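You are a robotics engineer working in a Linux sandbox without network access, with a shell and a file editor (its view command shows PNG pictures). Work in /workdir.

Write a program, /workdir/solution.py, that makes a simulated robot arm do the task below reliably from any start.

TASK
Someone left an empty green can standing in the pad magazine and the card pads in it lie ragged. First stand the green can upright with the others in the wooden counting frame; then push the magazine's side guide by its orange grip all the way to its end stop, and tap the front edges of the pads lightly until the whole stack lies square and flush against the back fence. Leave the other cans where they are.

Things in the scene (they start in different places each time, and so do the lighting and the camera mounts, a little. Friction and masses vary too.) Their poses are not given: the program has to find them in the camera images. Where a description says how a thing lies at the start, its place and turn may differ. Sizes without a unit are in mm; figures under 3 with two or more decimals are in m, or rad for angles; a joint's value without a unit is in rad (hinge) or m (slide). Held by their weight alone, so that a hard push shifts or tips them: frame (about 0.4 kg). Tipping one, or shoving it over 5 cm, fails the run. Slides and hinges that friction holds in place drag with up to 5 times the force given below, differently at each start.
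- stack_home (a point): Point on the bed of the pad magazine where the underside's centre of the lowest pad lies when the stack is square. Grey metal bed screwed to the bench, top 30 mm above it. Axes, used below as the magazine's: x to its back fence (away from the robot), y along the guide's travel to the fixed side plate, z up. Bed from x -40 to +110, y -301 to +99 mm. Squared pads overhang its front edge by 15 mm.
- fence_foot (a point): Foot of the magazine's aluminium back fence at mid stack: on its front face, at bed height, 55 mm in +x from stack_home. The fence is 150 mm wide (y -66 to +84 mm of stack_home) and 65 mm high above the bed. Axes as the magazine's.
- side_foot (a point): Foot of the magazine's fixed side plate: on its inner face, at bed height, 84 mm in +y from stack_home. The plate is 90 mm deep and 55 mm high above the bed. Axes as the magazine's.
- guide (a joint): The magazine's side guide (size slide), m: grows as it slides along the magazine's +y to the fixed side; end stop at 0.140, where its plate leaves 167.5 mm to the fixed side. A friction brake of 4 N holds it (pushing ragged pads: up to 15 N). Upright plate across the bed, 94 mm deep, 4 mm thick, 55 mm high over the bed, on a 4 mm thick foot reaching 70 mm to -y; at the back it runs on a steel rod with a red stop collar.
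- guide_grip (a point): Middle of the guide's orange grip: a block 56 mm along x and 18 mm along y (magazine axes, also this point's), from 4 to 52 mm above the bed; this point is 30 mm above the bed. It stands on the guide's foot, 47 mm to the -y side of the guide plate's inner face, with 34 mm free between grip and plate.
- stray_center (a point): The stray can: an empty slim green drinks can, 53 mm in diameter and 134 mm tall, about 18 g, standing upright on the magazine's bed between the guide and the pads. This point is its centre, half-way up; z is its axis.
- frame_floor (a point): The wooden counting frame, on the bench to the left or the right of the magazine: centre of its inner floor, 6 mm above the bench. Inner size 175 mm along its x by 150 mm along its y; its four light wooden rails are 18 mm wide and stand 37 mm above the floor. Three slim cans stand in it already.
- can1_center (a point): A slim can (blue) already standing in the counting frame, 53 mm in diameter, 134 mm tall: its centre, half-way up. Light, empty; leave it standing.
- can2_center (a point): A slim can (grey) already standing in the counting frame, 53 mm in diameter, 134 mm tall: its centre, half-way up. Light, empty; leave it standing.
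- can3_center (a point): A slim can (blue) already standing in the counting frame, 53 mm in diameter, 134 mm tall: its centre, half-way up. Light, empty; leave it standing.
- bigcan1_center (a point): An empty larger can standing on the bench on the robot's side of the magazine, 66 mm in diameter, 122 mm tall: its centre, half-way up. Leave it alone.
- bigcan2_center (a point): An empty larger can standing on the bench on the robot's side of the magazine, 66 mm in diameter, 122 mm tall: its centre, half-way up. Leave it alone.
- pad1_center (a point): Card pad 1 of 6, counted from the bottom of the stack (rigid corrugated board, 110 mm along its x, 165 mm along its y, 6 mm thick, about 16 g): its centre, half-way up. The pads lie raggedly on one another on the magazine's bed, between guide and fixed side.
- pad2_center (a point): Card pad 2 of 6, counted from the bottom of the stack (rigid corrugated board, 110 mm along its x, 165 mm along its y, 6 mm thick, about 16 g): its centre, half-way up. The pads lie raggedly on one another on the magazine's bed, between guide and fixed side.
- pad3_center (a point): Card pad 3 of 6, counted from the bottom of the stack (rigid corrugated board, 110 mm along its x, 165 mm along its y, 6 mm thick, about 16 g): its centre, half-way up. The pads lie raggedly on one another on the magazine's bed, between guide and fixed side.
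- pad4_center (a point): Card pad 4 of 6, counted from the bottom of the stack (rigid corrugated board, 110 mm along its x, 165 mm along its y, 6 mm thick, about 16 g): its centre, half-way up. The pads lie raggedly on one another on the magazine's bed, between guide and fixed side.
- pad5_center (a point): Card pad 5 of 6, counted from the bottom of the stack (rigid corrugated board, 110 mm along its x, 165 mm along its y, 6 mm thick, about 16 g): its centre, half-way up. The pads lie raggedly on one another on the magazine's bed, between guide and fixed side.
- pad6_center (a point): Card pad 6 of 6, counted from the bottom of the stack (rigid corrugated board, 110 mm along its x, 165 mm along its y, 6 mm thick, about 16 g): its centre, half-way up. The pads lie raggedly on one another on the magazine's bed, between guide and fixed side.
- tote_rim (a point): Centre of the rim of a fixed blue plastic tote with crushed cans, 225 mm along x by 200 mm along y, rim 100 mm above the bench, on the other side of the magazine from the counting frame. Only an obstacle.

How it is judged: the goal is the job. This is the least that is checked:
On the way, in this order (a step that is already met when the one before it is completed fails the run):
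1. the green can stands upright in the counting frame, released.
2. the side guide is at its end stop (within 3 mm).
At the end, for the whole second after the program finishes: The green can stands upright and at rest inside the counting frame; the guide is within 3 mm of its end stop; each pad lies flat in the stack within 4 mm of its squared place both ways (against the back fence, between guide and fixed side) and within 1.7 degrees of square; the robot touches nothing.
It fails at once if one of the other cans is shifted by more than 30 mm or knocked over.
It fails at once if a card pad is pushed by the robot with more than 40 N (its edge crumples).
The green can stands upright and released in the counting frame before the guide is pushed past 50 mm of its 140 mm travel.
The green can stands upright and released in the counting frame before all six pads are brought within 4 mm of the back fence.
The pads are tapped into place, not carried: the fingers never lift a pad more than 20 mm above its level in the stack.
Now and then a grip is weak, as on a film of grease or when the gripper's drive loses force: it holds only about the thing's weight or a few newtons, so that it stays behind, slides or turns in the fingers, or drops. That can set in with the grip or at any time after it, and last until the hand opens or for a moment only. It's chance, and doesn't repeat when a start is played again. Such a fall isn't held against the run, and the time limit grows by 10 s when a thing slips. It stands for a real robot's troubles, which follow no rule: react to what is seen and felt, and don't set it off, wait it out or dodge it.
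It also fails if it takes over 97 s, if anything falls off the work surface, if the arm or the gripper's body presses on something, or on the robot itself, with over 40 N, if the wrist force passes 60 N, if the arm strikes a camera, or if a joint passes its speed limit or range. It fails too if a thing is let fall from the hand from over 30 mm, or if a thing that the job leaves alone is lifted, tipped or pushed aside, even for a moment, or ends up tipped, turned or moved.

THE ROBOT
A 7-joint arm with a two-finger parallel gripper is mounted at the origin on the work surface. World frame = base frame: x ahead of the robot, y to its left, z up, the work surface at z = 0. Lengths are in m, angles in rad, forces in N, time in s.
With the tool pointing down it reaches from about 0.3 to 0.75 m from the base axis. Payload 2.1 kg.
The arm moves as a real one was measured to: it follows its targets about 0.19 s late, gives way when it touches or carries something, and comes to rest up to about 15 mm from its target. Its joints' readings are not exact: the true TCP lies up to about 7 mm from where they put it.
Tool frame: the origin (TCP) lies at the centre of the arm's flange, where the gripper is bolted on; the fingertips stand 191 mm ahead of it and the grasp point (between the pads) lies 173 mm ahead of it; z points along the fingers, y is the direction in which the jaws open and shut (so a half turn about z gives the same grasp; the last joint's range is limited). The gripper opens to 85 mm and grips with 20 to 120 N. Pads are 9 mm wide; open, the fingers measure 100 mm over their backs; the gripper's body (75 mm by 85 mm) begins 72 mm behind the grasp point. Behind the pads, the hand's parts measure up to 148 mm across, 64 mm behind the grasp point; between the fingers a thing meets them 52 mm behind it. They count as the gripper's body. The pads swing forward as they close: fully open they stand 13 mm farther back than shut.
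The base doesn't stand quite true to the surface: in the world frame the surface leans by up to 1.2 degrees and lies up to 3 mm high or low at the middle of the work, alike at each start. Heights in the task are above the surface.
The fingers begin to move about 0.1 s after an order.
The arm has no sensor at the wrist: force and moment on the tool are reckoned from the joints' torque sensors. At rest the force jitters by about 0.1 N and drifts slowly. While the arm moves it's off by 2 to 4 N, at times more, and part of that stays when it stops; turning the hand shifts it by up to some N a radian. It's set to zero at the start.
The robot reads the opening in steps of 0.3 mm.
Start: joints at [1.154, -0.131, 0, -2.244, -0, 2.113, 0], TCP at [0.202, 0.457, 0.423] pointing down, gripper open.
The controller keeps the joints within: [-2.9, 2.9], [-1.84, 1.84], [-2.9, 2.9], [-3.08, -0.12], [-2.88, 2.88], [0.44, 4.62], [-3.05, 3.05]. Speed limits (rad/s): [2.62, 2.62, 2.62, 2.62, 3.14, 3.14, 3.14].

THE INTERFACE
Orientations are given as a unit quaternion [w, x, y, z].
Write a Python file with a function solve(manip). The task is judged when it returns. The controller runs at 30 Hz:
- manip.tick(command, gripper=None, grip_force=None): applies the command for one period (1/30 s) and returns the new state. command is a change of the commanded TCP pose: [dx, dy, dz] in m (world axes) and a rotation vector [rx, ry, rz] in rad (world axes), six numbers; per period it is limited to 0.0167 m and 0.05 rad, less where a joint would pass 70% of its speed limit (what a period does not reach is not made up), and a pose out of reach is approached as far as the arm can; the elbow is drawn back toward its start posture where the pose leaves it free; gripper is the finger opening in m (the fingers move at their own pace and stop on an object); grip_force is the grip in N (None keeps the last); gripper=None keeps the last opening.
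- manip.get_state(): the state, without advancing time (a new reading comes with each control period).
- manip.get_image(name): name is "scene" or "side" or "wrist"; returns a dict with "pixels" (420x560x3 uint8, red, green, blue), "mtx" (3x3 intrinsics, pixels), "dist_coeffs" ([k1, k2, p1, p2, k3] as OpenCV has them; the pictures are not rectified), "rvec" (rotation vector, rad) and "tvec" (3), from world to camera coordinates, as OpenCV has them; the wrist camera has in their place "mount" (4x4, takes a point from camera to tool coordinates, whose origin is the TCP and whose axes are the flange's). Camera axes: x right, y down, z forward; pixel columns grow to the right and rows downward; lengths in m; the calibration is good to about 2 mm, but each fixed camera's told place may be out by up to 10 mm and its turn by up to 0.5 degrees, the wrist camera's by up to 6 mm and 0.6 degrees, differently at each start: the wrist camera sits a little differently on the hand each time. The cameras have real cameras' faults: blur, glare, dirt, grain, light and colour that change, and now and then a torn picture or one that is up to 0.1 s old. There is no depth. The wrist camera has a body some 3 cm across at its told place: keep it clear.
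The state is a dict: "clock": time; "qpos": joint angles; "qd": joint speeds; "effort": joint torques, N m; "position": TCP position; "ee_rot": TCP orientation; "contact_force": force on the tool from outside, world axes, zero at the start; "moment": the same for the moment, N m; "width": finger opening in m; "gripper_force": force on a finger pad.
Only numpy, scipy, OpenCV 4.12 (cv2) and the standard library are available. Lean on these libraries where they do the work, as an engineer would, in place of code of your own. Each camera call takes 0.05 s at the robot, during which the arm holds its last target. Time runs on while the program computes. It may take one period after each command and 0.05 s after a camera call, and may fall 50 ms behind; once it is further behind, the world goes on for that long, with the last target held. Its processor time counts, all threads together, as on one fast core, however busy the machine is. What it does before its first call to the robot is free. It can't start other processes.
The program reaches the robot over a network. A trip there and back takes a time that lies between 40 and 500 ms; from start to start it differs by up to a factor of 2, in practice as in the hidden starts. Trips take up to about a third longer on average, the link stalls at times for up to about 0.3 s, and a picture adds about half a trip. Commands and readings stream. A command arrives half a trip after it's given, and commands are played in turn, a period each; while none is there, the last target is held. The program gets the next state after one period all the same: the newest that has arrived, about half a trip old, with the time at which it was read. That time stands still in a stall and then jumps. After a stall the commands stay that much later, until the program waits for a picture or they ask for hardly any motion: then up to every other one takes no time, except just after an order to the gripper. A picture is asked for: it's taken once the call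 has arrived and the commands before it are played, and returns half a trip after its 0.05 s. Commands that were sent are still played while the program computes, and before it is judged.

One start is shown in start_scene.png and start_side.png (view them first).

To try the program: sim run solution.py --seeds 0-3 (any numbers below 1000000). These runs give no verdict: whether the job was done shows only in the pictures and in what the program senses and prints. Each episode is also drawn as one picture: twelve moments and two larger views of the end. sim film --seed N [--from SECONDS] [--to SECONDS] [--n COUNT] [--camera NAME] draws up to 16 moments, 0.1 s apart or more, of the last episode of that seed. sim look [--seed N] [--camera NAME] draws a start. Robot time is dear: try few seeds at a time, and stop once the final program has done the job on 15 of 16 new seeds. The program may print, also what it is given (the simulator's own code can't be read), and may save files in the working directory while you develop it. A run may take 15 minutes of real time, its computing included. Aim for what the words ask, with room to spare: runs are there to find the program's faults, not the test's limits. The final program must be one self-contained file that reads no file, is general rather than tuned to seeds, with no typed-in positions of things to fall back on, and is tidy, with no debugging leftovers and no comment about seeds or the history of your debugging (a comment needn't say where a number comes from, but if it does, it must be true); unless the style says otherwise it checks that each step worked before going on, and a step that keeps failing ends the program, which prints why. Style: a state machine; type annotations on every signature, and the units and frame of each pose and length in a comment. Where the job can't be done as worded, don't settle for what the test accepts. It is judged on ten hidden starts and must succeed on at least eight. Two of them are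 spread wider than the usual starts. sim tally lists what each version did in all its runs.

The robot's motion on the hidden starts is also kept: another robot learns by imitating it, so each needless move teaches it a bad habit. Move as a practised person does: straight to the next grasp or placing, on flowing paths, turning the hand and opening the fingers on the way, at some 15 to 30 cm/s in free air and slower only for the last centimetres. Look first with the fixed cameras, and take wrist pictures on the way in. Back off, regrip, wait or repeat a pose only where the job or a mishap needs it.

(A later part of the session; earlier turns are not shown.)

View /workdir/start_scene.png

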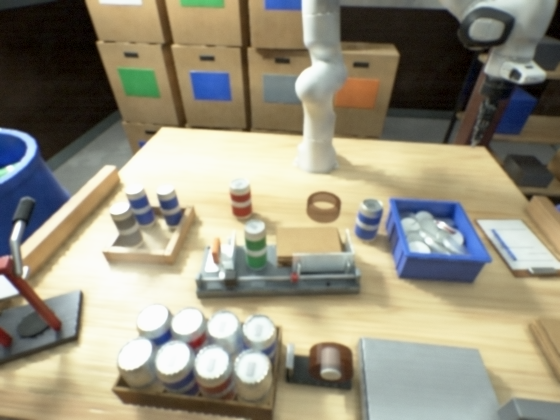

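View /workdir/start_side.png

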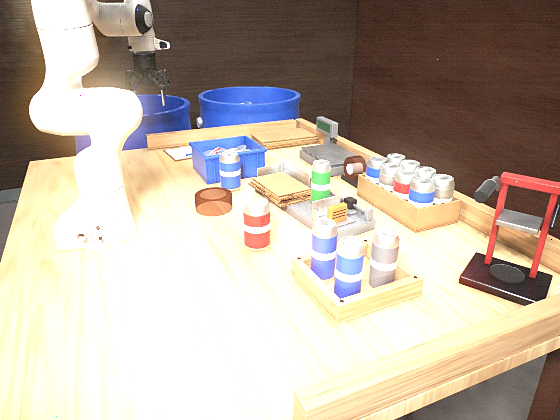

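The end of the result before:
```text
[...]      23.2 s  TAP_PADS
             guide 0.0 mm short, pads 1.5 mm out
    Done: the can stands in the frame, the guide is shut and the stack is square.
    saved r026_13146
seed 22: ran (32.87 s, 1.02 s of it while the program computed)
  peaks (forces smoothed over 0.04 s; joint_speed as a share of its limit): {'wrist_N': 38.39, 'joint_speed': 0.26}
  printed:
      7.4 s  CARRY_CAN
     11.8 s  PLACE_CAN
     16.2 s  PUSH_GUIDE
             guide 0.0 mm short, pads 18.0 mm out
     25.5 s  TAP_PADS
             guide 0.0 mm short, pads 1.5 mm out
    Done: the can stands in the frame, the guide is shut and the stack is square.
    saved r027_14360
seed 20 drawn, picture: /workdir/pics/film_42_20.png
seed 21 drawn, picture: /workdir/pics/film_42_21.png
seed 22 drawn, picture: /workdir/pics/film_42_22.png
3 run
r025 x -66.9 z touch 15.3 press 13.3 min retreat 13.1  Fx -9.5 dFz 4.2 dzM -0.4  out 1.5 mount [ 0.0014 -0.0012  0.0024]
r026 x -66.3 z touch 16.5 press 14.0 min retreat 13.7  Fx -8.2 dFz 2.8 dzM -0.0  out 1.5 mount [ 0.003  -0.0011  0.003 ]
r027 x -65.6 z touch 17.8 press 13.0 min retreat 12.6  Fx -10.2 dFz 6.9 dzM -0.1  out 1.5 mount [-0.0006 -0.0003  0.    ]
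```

```bash
cd /workdir && sed -n '1,66p;408,560p' solution.py
```

```bash
cd /workdir && sed -n '690,$p' solution.py
```

```text
"""Stand the green can in the counting frame, close the pad magazine's side guide, square the pads.

Units are m, rad, N and s. Tables of model edges and patches are in mm, in the frame of the thing they describe.
Frames:
  world     the robot's base: x ahead, y to its left, z up.
  tool      origin at the flange, z along the fingers, y across the jaws.
  magazine  origin on the bench under stack_home, x to the back fence, y along the guide's travel.
  frame     origin on the bench under the counting frame's centre, x along its longer side.
  can       origin at the centre of its foot, z along its axis.
A "placement" is a 4x4 matrix from one of these frames to another (to the world unless it says otherwise).
A "hand pose" is six numbers in the world: the point between the open fingertips (m), then the roll,
pitch and yaw (rad, about world x, y, z in turn) from pointing straight down with tool x along world x.
"""
from __future__ import annotations

import itertools
from collections import Counter, deque
from dataclasses import dataclass
from enum import Enum, auto
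from typing import Any, Callable, Sequence

import cv2
import numpy as np
from scipy.ndimage import correlate1d
from scipy.optimize import least_squares
from scipy.spatial.transform import Rotation

Array = np.ndarray
Picture = dict[str, Any]
Feature = Callable[[Array], Array]
Patch = tuple[Feature, float, float, float, float, float, float]  # feature, weight, then z, x0, x1, y0, y1 in mm

MM = 1e-3
PERIOD = 1 / 30  # s
UP = np.array([0.0, 0.0, 1.0])  # world
DOWN = Rotation.from_euler("x", np.pi)  # tool to world, hand pointing straight down

# The hand (m, tool frame).
TIP = 0.178  # z of the open fingertips
FINGER = 0.0075  # thickness of a finger in y, and half its width in x above its narrow tip
OPEN = 0.085  # the widest opening

# The things (m; heights are above the bench).
CAN_RADIUS, CAN_HEIGHT, LID_RADIUS = 0.0265, 0.134, 0.0212
LABEL = (0.013, 0.059, 0.076, 0.111)  # can z of the label's lower border, its white band and its upper border
BED_HEIGHT, FLOOR_HEIGHT, STACK_HEIGHT = 0.030, 0.006, 0.066
FRAME_HALF = np.array([0.0875, 0.075])  # inner half size in frame x and y
GRIP_BACK = -0.2795  # magazine y of the grip's outer face with the guide fully open
TRAVEL = 0.140  # of the guide
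STACK_FRONT = -0.055  # magazine x of the squared pads' front edge

# How the job is done (m; heights are those of the hand pose above the bench).
GRASP_HEIGHT = 0.090  # above the can's foot
CARRY_HEIGHT = 0.268  # the carried can clears the standing ones
PUSH_HEIGHT = 0.075  # the shut fingers overlap the top 20 mm of the grip
TAP_HEIGHT = 0.013  # the open fingertips hang below the bed's top, in front of it
TAP_SPAN = (0.0085, 0.0185)  # between these heights the fingers' straight sides span all six pads
HOME_BAND = 0.008  # a stop felt this close to where it is due counts as reached
FAST, NEAR = 0.28, 0.15  # m/s, in free air and beside things
GRIP_FORCE, PUSH_LIMIT, TAP_FORCE = 30.0, 36.0, 5.0  # N
TRIES = 4  # of each step


class Abort(Exception):
    """The job cannot go on; the message says why."""

    trials = random.uniform((-0.012, -0.012, 0.02, -np.pi, -0.6), (0.012, 0.012, 0.11, np.pi, 1.2), (3000, 5))
    for spread in (1.0, 0.6, 0.35, 0.2):  # keep the best guesses and try again round them
        kept = trials[np.argsort(-label_score(view, places(trials), pieces))[:40]]
        trials = np.repeat(kept, 30, 0) + spread * random.normal(0, (0.004, 0.004, 0.012, 0.1, 0.15), (1200, 5))
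    values, share = fit_edges(view, lambda v: apply(places(v)[0], pieces), kept[0],
                              (0.01, 0.01, 0.02, 0.2, 0.2), green, (4, 2))
    return places(values)[0] if share > 0.5 and values[4] < 1.25 else None


MAGAZINE_PATCHES: list[Patch] = [  # magazine frame: grey bed on wood, orange grip, red collar
    (warm, -1.0, 30, -38, -28, -195, -125), (warm, 1.0, 30, -56, -44, -295, -125),
    (warm, -1.0, 30, 100, 108, -295, 0), (warm, 1.0, 0, 113, 122, -295, 0), (warm, 1.0, 30, -30, 100, -316, -306),
    (warm, -1.0, 30, -30, 100, -298, -290),
    (step_x, 2.0, 30, -40, -40, -215, -125), (red, 1.0, 82, -22, 28, -280, -240), (red, 1.0, 52, 84, 92, -70, -62)]
BED_FROM_BEHIND: list[Patch] = [(warm, -1.0, 5, 110, 110, -295, 95), (step_x, 2.0, 0, 110, 110, -295, 95)]
BED_FROM_ABOVE: list[Patch] = [
    (warm, 1.0, 30, 112, 116, -295, -60), (warm, -1.0, 30, 104, 108, -295, -60),
    (warm, 1.0, 30, -47, -43, -290, -125), (warm, -1.0, 30, -38, -34, -290, -125),
    (warm, 1.0, 30, -35, 75, -307, -303), (warm, -1.0, 30, -35, 75, -299, -295)]
BED_EDGES = edges([(-40, -120, 30), (-40, -215, 30)], [(-40, -301, 30), (75, -301, 30)],
                  [(110, -290, 30), (110, -60, 30)])  # magazine frame


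def frame_from_ahead(side: float) -> list[Patch]:
    """The counting frame seen from its +x, and from its +y or -y by the sign `side`; the cans hide its far rail."""
    top, face, bench = (43, 90, 103, -90, 90), (0, 75, 102, -90, 90), (0, 112, 135, -90, 90)  # at the near rail
    return [(bright, 1.9, *top), (bright, -1.7, *face), (bright, 0.7, *bench), (bright, -0.9, 70, -85, 85, -72, 72),
            (warm, 0.5, *top), (warm, 1.7, *face), (warm, -2.7, *bench),
            (warm, 0.5, 43, -80, 100, 84 * side - 6, 84 * side + 6),
            (step_x, 1.4, 43, 87.5, 87.5, -75, 75), (step_x, 2.2, 43, 105.5, 105.5, -90, 90),
            (step_x, 0.9, 0, 105.5, 105.5, -90, 90), (step_y, -0.7, 43, 92, 135, -80, 80),
            (step_y, 2.0, 43, -40, 87, 75 * side, 75 * side), (step_y, 0.5, 43, -40, 87, -75 * side, -75 * side)]


FRAME_FROM_ABOVE: list[Patch] = [  # wooden rails, lighter than their inner walls, with dark corner screws
    *[(step_x, w, 43, s * x, s * x, -75, 75) for s in (-1, 1) for x, w in ((87.5, 1.0), (96.5, -0.7), (105.5, 1.0))],
    *[(step_y, w, 43, -87, 87, s * y, s * y) for s in (-1, 1) for y, w in ((75, 1.0), (84, -0.7), (93, 1.0))],
    *[(warm, 0.35, 43, x - 4, x + 4, -90, 90) for x in (-96, 96)],
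    *[(warm, 0.35, 43, -100, 100, y - 4, y + 4) for y in (-84, 84)], (warm, -0.5, 70, -85, 85, -72, 72),
    *[(bright, w, 43, s * x - 1, s * x + 1, -70, 70) for s in (-1, 1) for x, w in ((91, 0.6), (85, -0.6))],
    *[(bright, w, 43, -80, 80, s * y - 1, s * y + 1) for s in (-1, 1) for y, w in ((79, 0.6), (73, -0.6))],
    *[(bright, w, 43, x - r, x + r, y - r, y + r)
      for x in (-92, 92) for y in (-84, 84) for r, w in ((2, -0.7), (6, 0.7))]]


@dataclass
class Layout:
    """Where things are (world)."""
    can: Array  # m, foot of the standing green can
    magazine: Array  # placement
    frame: Array  # placement
    spot: Array  # m, free place on the frame's floor


def survey(scene: View, side: View) -> Layout | None:
    """Find everything to some 20 mm in the fixed cameras' views."""
    feet = grid((0.55, 0.0, BED_HEIGHT), 0.27, 0.45, 0.005)  # all the arm can reach ahead of it
    in_scene, in_side = green_can_score(scene, feet), cv2.dilate(green_can_score(side, feet), np.ones((7, 7)))
    best = (in_scene / max(in_scene.max(), 0.1) + in_side / max(in_side.max(), 0.1)).argmax()
    can = feet.reshape(-1, 3)[best]
    guess = placement((can[0], can[1] + 0.165, 0))  # the can stands between the guide and the pads
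    magazine, magazine_score = scan(scene, MAGAZINE_PATCHES + BED_FROM_BEHIND, guess, 0.09, 0.6, 0.003)

    middle = apply(magazine, (0, -0.1, FLOOR_HEIGHT))
    flanks = [grid(middle + (-0.08, y, 0), 0.22, 0.22, 0.004) for y in (-0.42, 0.42)]
    feet = min(flanks, key=lambda f: np.percentile(blue(scene.at(scene.project(f + 0.06 * UP))), 88))  # not the tote's
    front, flank = any_can_score(scene, feet), cv2.dilate(any_can_score(side, feet), np.ones((5, 5)))
    cans = np.maximum(front + np.maximum(flank, 0), 0) ** 2  # from the side, one can often hides another
    crowd = feet.reshape(-1, 3)[cv2.blur(cans, (31, 31), borderType=cv2.BORDER_CONSTANT).argmax()] * [1, 1, 0]
    patches = frame_from_ahead(np.sign(scene.camera[1, 3] - crowd[1]))
    frame, frame_score = scan(scene, patches, placement(crowd), 0.09, 0.6, 0.003)
    corners = apply(frame, [(x, y, FLOOR_HEIGHT) for x in (-0.045, 0.045) for y in (-0.035, 0.035)])
    taken = [cans[np.linalg.norm(feet - corner, axis=-1) < 0.04].sum() for corner in corners]
    if in_scene.flat[best] < 0.04 or magazine_score < 0.4 or frame_score < 0.4:
        return None
    return Layout(can, magazine, frame, corners[np.argmin(taken)])


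def find_magazine(view: View, guess: Array) -> Array | None:
    """The magazine's placement from a wrist view over the open guide."""
    rough, _ = scan(view, MAGAZINE_PATCHES + BED_FROM_ABOVE, guess, 0.035, 0.12, 0.002)
    values, share = fit_edges(view, lambda v: apply(nudged(rough, v), BED_EDGES), np.zeros(4),
                              (0.005, 0.005, 0.003, 0.03), warm, (7, 3, 2))
    return nudged(rough, values) if share > 0.45 else None


def find_frame(view: View, guess: Array) -> Array | None:
    """The counting frame's placement from a wrist view over it."""
    rough, _ = scan(view, FRAME_FROM_ABOVE, guess, 0.07, 0.3, 0.002)
    rails = np.concatenate([rectangle(87.5, 75, 43), rectangle(105.5, 93, 43)])
    values, share = fit_edges(view, lambda v: apply(nudged(rough, v), rails), np.zeros(4),
                              (0.005, 0.005, 0.003, 0.03), contrast, (4, 3, 2))
    return nudged(rough, values) if share > 0.35 else None


def find_free_spot(view: View, frame: Array) -> Array | None:
    """The roomiest place on the frame's floor (m, world), if a wrist view shows all three cans in it."""
    local = grid((0, 0, FLOOR_HEIGHT), *(FRAME_HALF - CAN_RADIUS + 0.004), 0.002).reshape(-1, 3)
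    feet = apply(frame, local)
    lids = view.edge_score(feet[:, None, None] + arc(LID_RADIUS, CAN_HEIGHT, count=24), contrast)
    inside = view.project(feet[:, None] + arc(0.014, CAN_HEIGHT, count=8)[:, 0])
    lids -= 0.3 * np.where(view.sees(inside), warm(view.at(inside)), 1.0).mean(-1)
    gaps = list((FRAME_HALF - np.abs(local[:, :2]) - CAN_RADIUS).T)  # to the rails, then to each can
    for _ in range(3):
        if lids.max() < 0.08:
            return None
        gaps.append(np.linalg.norm(local - local[lids.argmax()], axis=1) - 2 * CAN_RADIUS)
        lids = np.where(gaps[-1] < -0.004, -np.inf, lids)
    best = np.exp(-np.array(gaps) / 0.006).sum(0).argmin()
    return feet[best] if np.array(gaps)[:, best].min() > 0.005 else None


@dataclass
class Stack:
    """The magazine as the wrist camera sees it from over the pads."""
    magazine: Array  # placement
    guide_short: float  # m that the guide lacks to its end stop
    overhang: float  # m by which the pads' front edge stands out, at its worse end


def find_stack(view: View, guess: Array) -> Stack | None:
    """Measure the magazine, its guide and the pads' front edge in a wrist view from over the stack."""
    # Edges in mm, magazine frame; each runs so that the warmer side (card, wood or their reflection) is on its left.
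    fixed = edges([(-40, -160, 30), (-40, -240, 30)], [(55, 80, 95), (55, -60, 95)],
                  [(-35, 84.3, 85), (50, 84.3, 85)], [(50, 87.7, 85), (-35, 87.7, 85)], spacing=3)
    guide = edges([(50, -83.8, 85), (-35, -83.8, 85)], spacing=3)
    pad = edges([(35, -82.5, 66), (-55, -82.5, 66)], [(-55, 82.5, 66), (35, 82.5, 66)], spacing=3)
    on_pad = np.arange(len(fixed) + len(guide) + len(pad))[:, None] >= len(fixed) + len(guide)

    # Fitted: the magazine's x, y, z (m), yaw, roll and pitch (rad); the guide's gap (m); the top pad's y (m) and yaw.
    def magazine(values: Array) -> Array:
        return nudged(guess, values) @ placement(STACK_HEIGHT * UP, (*values[4:6], 0)) @ placement(-STACK_HEIGHT * UP)

    def model(values: Array) -> Array:
        top = apply(placement((0, values[7], 0), (0, 0, values[8])), pad)
        return apply(magazine(values), np.concatenate([fixed, guide - [0, max(values[6], 0), 0], top]))

    def response(step: Array) -> Array:
        return np.where(on_pad, contrast(step), warm(step) - 0.3 * bright(step))

    shifts = np.mgrid[-10:11:1.0, -10:11:1.0, -6:7:2.0].reshape(3, -1).T * MM
    moved = model(np.zeros(9)) + (shifts @ guess[:3, :3].T)[:, None, None]
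    shift = shifts[view.edge_score(moved, lambda step: response(step.swapaxes(0, 1)).T).argmax()]
    shorts = np.arange(0.5, 40, 1.0) * MM
    plate_and_grip = np.concatenate([guide, edges([(28, -138.3, 81), (-20, -138.3, 81)], spacing=1.5)]) + shift
    slid = apply(guess, plate_and_grip - shorts[:, None, None, None] * [0, 1, 0])
    short = shorts[view.edge_score(slid, warm).argmax()]
    values, share = fit_edges(view, model, np.r_[shift, 0, 0, 0, short, 0, 0],
                              (0.004, 0.004, 0.004, 0.02, 0.01, 0.01, 0.004, 0.002, 0.02), response, (6, 4, 2))
    xs = np.arange(-100, -48, 0.5)  # mm, magazine frame: where the front edge may lie
    fronts = []
    for ys in ((-75, -15), (15, 75)):
        lines = np.array([edges([(x, ys[0], 66), (x, ys[1], 66)], spacing=2) for x in xs])
```

```text
    SURVEY = auto()
    APPROACH_CAN = auto()
    GRASP_CAN = auto()
    CARRY_CAN = auto()
    PLACE_CAN = auto()
    RECOVER_CAN = auto()
    RIGHT_CAN = auto()
    PUSH_GUIDE = auto()
    INSPECT_STACK = auto()
    TAP_PADS = auto()
    DONE = auto()


class Job:
    """The state machine: each state does one step, checks it, and names the next state."""

    def __init__(self, manip: Any) -> None:
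        self.arm = Arm(manip)
        self.layout: Layout
        self.berth = np.zeros(3)  # m, world: the clear place on the bed where the can stood
        self.hang = np.zeros(3)  # m, tool frame: the carried can's foot from the fingertips
        self.fallen = np.eye(4)  # placement of the can after a fall
        self.tap_height = TAP_HEIGHT  # m, magazine frame
        self.guide_seen = 0.0  # m of travel at which the guide was seen to have stuck
        self.pushed_last = False  # the guide was pushed since the last tap
        self.tapped_home = False  # the last tap felt the whole stack against the fence

    def run(self) -> None:
        """Step through the states until the job is done."""
        steps = {State.SURVEY: self.survey, State.APPROACH_CAN: self.approach_can, State.GRASP_CAN: self.grasp_can,
                 State.CARRY_CAN: self.carry_can, State.PLACE_CAN: self.place_can,
                 State.RECOVER_CAN: self.recover_can, State.RIGHT_CAN: self.right_can,
                 State.PUSH_GUIDE: self.push_guide, State.INSPECT_STACK: self.inspect_stack,
                 State.TAP_PADS: self.tap_pads}
        state, visits = State.SURVEY, Counter()
        while state is not State.DONE:
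            visits[state] += 1
            if visits[state] > TRIES and state is not State.INSPECT_STACK:
                raise Abort(f"{state.name} has not worked in {TRIES} tries")
            print(f"{self.arm.state['clock']:5.1f} s  {state.name}")
            state = steps[state]()

    def look(self, find: Callable[[View], Any], calm: float = 0.07) -> Any:
        """The result of `find` on a wrist view, with fresh pictures while it finds nothing."""
        for _ in range(TRIES):
            found = find(self.arm.wrist_view(calm))
            if found is not None:
                return found
        return None

    def at_magazine(self, x: float, y: float, z: float) -> Array:
        """The hand pose at a point (m, magazine frame), square to the magazine."""
        return hand(apply(self.layout.magazine, (x, y, z)), yaw_of(self.layout.magazine))

    def hand_in_magazine(self) -> Array:
        """Where the hand is (m, magazine frame)."""
        return within(self.layout.magazine, self.arm.pose[:3])

    def placing_yaw(self) -> float:
        """Yaw (rad, world) that puts the fingers beside the free spot, clear of the neighbouring cans."""
        x, y, _ = within(self.layout.frame, self.layout.spot)
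        return yaw_of(self.layout.frame) + np.pi / 4 * np.sign(x * y)

    def over_frame(self) -> Array:
        """The hand pose from which the wrist camera sees the frame's cans past the carried one."""
        middle = (self.layout.spot[:2] + self.layout.frame[:2, 3]) / 2  # m, world
        return hand(np.r_[middle, CARRY_HEIGHT], self.placing_yaw())

    def in_frame(self, point: Array) -> bool:
        """Whether a point (m, world) lies between the frame's rails."""
        return bool((np.abs(within(self.layout.frame, point)[:2]) < FRAME_HALF).all())

    def can_lost(self) -> bool:
        """Whether the fingers have closed past the can's body."""
        return self.arm.state["width"] < 2 * CAN_RADIUS - 0.008

    def close_on_can(self) -> bool:
        """Shut the fingers once the hand has arrived; True if they hold the can firmly."""
        arm = self.arm

        def firm() -> bool:
            return arm.state["gripper_force"] > 0.5 * GRIP_FORCE

        arm.wait(lambda: np.linalg.norm(arm.pose[:3] - arm.goal[:3]) < 0.005, 1.0)
        arm.opening, arm.grip_force = 0.0, GRIP_FORCE
        arm.wait(lambda: firm() or self.can_lost(), 1.2)
        return firm() and abs(arm.state["width"] - 2 * CAN_RADIUS) < 0.005

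    def set_down(self, due: float) -> None:
        """Lower the hand until the can bears on what is under it, which is due at a hand height (m, world)."""
        arm = self.arm
        recent: deque[tuple[float, float]] = deque(maxlen=10)  # m of height, N of upward force

        def landed() -> bool:
            recent.append((arm.pose[2], arm.force[2]))
            stalled = recent[0][0] - arm.pose[2] < 0.003 and len(recent) == recent.maxlen
            if arm.pose[2] > due + 0.007:  # only a can that has slid in the fingers lands this early
                return stalled and arm.pose[2] - arm.goal[2] > 0.03
            return (stalled and arm.force[2] > recent[0][1] + 2.5) or arm.pose[2] < due - 0.008

        arm.press(-UP, lambda: 0.04, landed, 0.07)

    def letting_go(self) -> tuple[Leg, Leg]:
        """Legs that take the hand's weight off the set-down can and open the fingers round it."""
        eased, free = self.arm.goal.copy(), self.arm.goal.copy()
        eased[2], free[2] = self.arm.pose[2] - 0.006, self.arm.pose[2]
        return Leg(eased, 0.12, touching=True), Leg(free, 0.025, OPEN, touching=True)

    def survey(self) -> State:
        """Look at the bench with the fixed cameras, and at the fingers with the wrist camera."""
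        arm = self.arm
        layout = survey(arm.fixed_view("scene"), arm.fixed_view("side"))
        mount = calibrate_wrist(arm.manip.get_image("wrist"))
        if layout is None or mount is None:
            return State.SURVEY
        self.layout, arm.mount = layout, mount
        return State.APPROACH_CAN

    def approach_can(self) -> State:
        """Go over the can on the magazine's bed, and measure both from there."""
        layout = self.layout

        def find(view: View) -> tuple[Array, Array] | None:
            magazine = find_magazine(view, layout.magazine)
            if magazine is None:
                return None
            can = find_standing_can(view, np.r_[layout.can[:2], magazine[2, 3] + BED_HEIGHT], 0.035)
            return None if can is None else (magazine, can)

        self.arm.move(Leg(hand(layout.can + 0.19 * UP, yaw_of(layout.magazine)), FAST, OPEN))
        found = self.look(find)
        if found is None:
            return State.RECOVER_CAN if self.berth.any() else State.APPROACH_CAN
        layout.magazine, layout.can = found
        self.berth = layout.can
        return State.GRASP_CAN

    def grasp_can(self) -> State:
        """Come down round the standing can and take it by its upper half."""
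        arm, can = self.arm, self.layout.can
        yaw, unloaded = yaw_of(self.layout.magazine), arm.force[2]  # rad, N; world

        def fouls() -> bool:
            aside = abs((arm.pose[:3] - can) @ arm.tool[:3, 1])
            return arm.force[2] > unloaded + 8 or (aside > 0.013 and 0 < arm.pose[2] - can[2] - CAN_HEIGHT < 0.03)

        over = hand(np.r_[can[:2], min(arm.goal[2], can[2] + 0.165)], yaw)
        if not arm.move(Leg(over, NEAR, OPEN), Leg(hand(can + GRASP_HEIGHT * UP, yaw), NEAR), stop=fouls):
            return State.RECOVER_CAN
        if self.close_on_can():
            return State.CARRY_CAN
        return State.RECOVER_CAN if self.can_lost() else State.GRASP_CAN

    def carry_can(self) -> State:
        """Carry the can over the frame, and look at the frame and at how the can hangs."""
        arm, layout = self.arm, self.layout
        lifted = np.r_[arm.goal[:2], CARRY_HEIGHT, arm.goal[3:]]
        if not arm.move(Leg(lifted, 0.2), Leg(self.over_frame(), FAST), stop=self.can_lost):
            return State.RECOVER_CAN

        def find(view: View) -> tuple[Array, Array | None] | None:
            can = find_held_can(view, arm.tool)
            if can is None:  # the label is lost in glare, but the fingers still feel the can
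                can = arm.tool @ placement((TIP + GRASP_HEIGHT) * UP, (np.pi, 0, 0))
            self.hang = within(arm.tool, can[:3, 3]) - TIP * UP
            view.hide(apply(can, np.concatenate([arc(CAN_RADIUS + 0.002, z) for z in (0, CAN_HEIGHT)])))
            frame = find_frame(view, layout.frame)
            return None if frame is None else (frame, find_free_spot(view, frame))

        found = self.look(find)
        if self.can_lost():
            return State.RECOVER_CAN
        if found is None:
            return State.CARRY_CAN
        frame, spot = found
        layout.frame, layout.spot = frame, apply(frame, within(layout.frame, layout.spot))
        if spot is None or np.linalg.norm((self.over_frame() - arm.pose)[:2]) > 0.04:
            return State.CARRY_CAN  # not all the cans show from here: look again from where the frame really is
        layout.spot = spot
        return State.PLACE_CAN

    def place_can(self) -> State:
        """Lower the can until it touches the frame's floor, let go, and see that it stands."""
        arm, layout = self.arm, self.layout
        yaw = self.placing_yaw()
        down = layout.spot - attitude(hand(layout.spot, yaw)).apply(self.hang)  # m, world: the hand at touchdown
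        due = layout.spot[2] + GRASP_HEIGHT  # m, world: its height then, if the can has not slid
        over, near = np.r_[down[:2], CARRY_HEIGHT - 0.02], np.r_[down[:2], max(down[2], due) + 0.003]
        if not arm.move(Leg(hand(over, yaw), NEAR), Leg(hand(near, yaw), NEAR), stop=self.can_lost):
            return State.RECOVER_CAN
        self.set_down(due)
        arm.move(*self.letting_go(), Leg(hand(np.r_[down[:2], layout.spot[2] + 0.175], yaw), NEAR))
        foot = self.look(lambda view: find_standing_can(view, layout.spot, 0.02), calm=0.3)
        return State.PUSH_GUIDE if foot is not None and self.in_frame(foot) else State.RECOVER_CAN

    def recover_can(self) -> State:
        """The can is not where it should be: find it again, standing or fallen."""
        arm, layout = self.arm, self.layout
        arm.move(Leg(np.r_[arm.goal[:2], max(arm.goal[2], 0.23), arm.goal[3:]], NEAR, OPEN))
        seen = None  # m, world
        for _ in range(8):  # until it has stopped rolling
            before, seen = seen, spot_loose_can(arm.fixed_view("scene"), arm.fixed_view("side"))
            if before is not None and seen is not None and np.linalg.norm((seen - before)[:2]) < 0.01:
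                break
        if seen is None:
            raise Abort("the green can is lost from sight or out of reach")
        arm.move(Leg(hand(np.r_[seen[:2], 0.23], yaw_of(layout.magazine)), FAST))

        def find(view: View) -> Array | None:
            fallen = find_fallen_can(view)
            if fallen is not None:
                return fallen
            x, y, _ = within(layout.magazine, seen)
            if abs(x - 0.035) < 0.075 and abs(y + 0.101) < 0.2:  # over the bed
                level = STACK_HEIGHT if y > -0.1 else BED_HEIGHT
            else:
                level = FLOOR_HEIGHT if self.in_frame(seen) else 0.0
            foot = find_standing_can(view, np.r_[seen[:2], layout.magazine[2, 3] + level], 0.04)
            return None if foot is None else placement(foot)

        can = self.look(find)
        if can is None:
            return State.RECOVER_CAN
        if can[2, 2] < 0.99:
            self.fallen = can
            return State.RIGHT_CAN
        layout.can = can[:3, 3]
        return State.PUSH_GUIDE if self.in_frame(layout.can) else State.GRASP_CAN

    def right_can(self) -> State:
        """Take the fallen can with the hand aslant, and stand it on the bed where it can be grasped from above."""
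        arm, axis = self.arm, self.fallen[:3, 2]
        point = apply(self.fallen, GRASP_HEIGHT * UP)  # m, world
        lean = np.arccos(axis[2])  # rad from upright
        slant = min(lean, np.radians(60))  # rad between the fingers and the can
        yaw = nearest_angle(np.arctan2(-axis[1], -axis[0]), np.arctan2(point[1], point[0]))
        grasp = hand(point, yaw, slant - lean)
        back = np.r_[attitude(grasp).apply(-UP), 0, 0, 0]  # change of hand pose per m away from the can
        unloaded = arm.force[2]
        arrived = arm.move(Leg(grasp + 0.15 * back, 0.18), Leg(grasp - 0.005 * back, 0.1),
                           stop=lambda: arm.force[2] > unloaded + 15)
        if not (arrived and self.close_on_can()):
            arm.move(Leg(grasp + 0.15 * back, NEAR, OPEN))
            return State.RECOVER_CAN

        sideways = yaw_of(self.layout.magazine) + np.pi / 2 * np.sign(yaw - yaw_of(self.layout.magazine))
        stand = hand(self.berth + GRASP_HEIGHT * UP, sideways, slant)
        back = np.r_[attitude(stand).apply(-UP), 0, 0, 0]
        stand -= 0.005 * back
        if not arm.move(Leg(np.r_[point[:2], CARRY_HEIGHT, grasp[3:]], 0.2),
                        Leg(np.r_[stand[:2], CARRY_HEIGHT, stand[3:]], NEAR),
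                        Leg(stand + np.r_[0.008 * UP, 0, 0, 0], NEAR), stop=self.can_lost):
            return State.RECOVER_CAN
        self.set_down(stand[2])
        clear = stand + 0.07 * back
        arm.move(*self.letting_go(), Leg(clear, 0.1), Leg(clear + np.r_[0.06 * UP, 0, 0, 0], NEAR),
                 Leg(hand(self.berth + 0.19 * UP, yaw_of(self.layout.magazine)), NEAR))
        self.layout.can = self.berth
        return State.APPROACH_CAN

    def push_guide(self) -> State:
        """Push the grip with the shut fingers until the guide stands against its stop."""
        arm = self.arm
        along = self.layout.magazine[:3, 1]
        behind = GRIP_BACK - FINGER - 0.014 + self.guide_seen  # m, magazine y
        arm.grip_force = 60.0
        arm.move(Leg(self.at_magazine(0.0, behind, 0.18), FAST, 0.0),
                 Leg(self.at_magazine(0.0, behind, PUSH_HEIGHT), NEAR))
        unloaded = arm.force @ along
        recent: deque[tuple[float, float]] = deque(maxlen=18)  # m still to go, N of push

        def to_go() -> float:  # m along magazine y
            return GRIP_BACK + TRAVEL - FINGER - self.hand_in_magazine()[1]

        def stopped() -> bool:
            push = unloaded - arm.force @ along
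            recent.append((to_go(), push))
            stalled = recent[0][0] - to_go() < 0.0015 and push > recent[0][1] + 6.0
            return push > PUSH_LIMIT or (stalled and to_go() < HOME_BAND and push > 15.0 and not self.guide_seen)

        arm.press(along, lambda: 0.10 if to_go() > 0.035 else 0.05, stopped, 0.32, steer=False)
        x, y, z = self.hand_in_magazine()
        arm.move(Leg(self.at_magazine(x, y - 0.018, z), 0.2, touching=True),
                 Leg(self.at_magazine(x, y - 0.012, 0.135), 0.2),
                 Leg(self.at_magazine(0.0, -0.04, 0.14), 0.2, OPEN))
        self.tapped_home = False
        self.pushed_last = True
        return State.INSPECT_STACK

    def inspect_stack(self) -> State:
        """Look at the guide and the pads from above, and decide what they still need."""
        stack = self.look(lambda view: find_stack(view, self.layout.magazine))
        if stack is None:
            raise Abort("the wrist camera does not find the stack of pads")
        self.layout.magazine = stack.magazine
        print(f"         guide {max(stack.guide_short, 0) / MM:.1f} mm short, pads {stack.overhang / MM:.1f} mm out")
        if stack.guide_short > 0.002 and not self.pushed_last:  # the tap has freed any pad that jammed it
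            self.guide_seen = TRAVEL - stack.guide_short
            return State.PUSH_GUIDE
        return State.DONE if self.tapped_home and stack.overhang < 0.0035 else State.TAP_PADS

    def tap_pads(self) -> State:
        """Tap the pads' front edges against the fence with the sides of the open fingers."""
        arm = self.arm
        inward = self.layout.magazine[:3, 0]
        before = STACK_FRONT - 0.052  # m, magazine x: clear of the ragged pads
        arm.move(Leg(self.at_magazine(before, 0, 0.105), 0.2), Leg(self.at_magazine(before, 0, self.tap_height), NEAR))
        forces: deque[float] = deque(maxlen=30)  # N along magazine x

        def to_go() -> float:  # m along magazine x
            return STACK_FRONT - FINGER - self.hand_in_magazine()[0]

        def seated() -> bool:
            forces.append(arm.force @ inward)
            enough = TAP_FORCE if to_go() < HOME_BAND else 2.5 * TAP_FORCE  # N
            return len(forces) > 15 and np.median(forces) - forces[-1] > enough

        arm.press(inward, lambda: 0.05 if to_go() > 0.02 else 0.03, seated, 0.11)
        x, y, z = self.hand_in_magazine()
        spanned = TAP_SPAN[0] < z < TAP_SPAN[1]
        self.tapped_home, self.pushed_last = spanned and to_go() < HOME_BAND, False
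        self.tap_height += 0.002 if spanned else np.mean(TAP_SPAN) - z
        # The hand sinks as it draws back; it is led upward so that its links do not drag the top pad along.
        arm.move(Leg(self.at_magazine(x - 0.022, y, z + 0.012), 0.12, touching=True),
                 Leg(self.at_magazine(x - 0.02, y, 0.10), 0.2),
                 Leg(self.at_magazine(0.006, -0.02, 0.14), 0.2))
        return State.INSPECT_STACK


def solve(manip: Any) -> None:
    """Do the job, or print why it could not be done."""
    try:
        Job(manip).run()
        print("Done: the can stands in the frame, the guide is shut and the stack is square.")
    except Abort as reason:
        print(f"Stopped: {reason}.")
```

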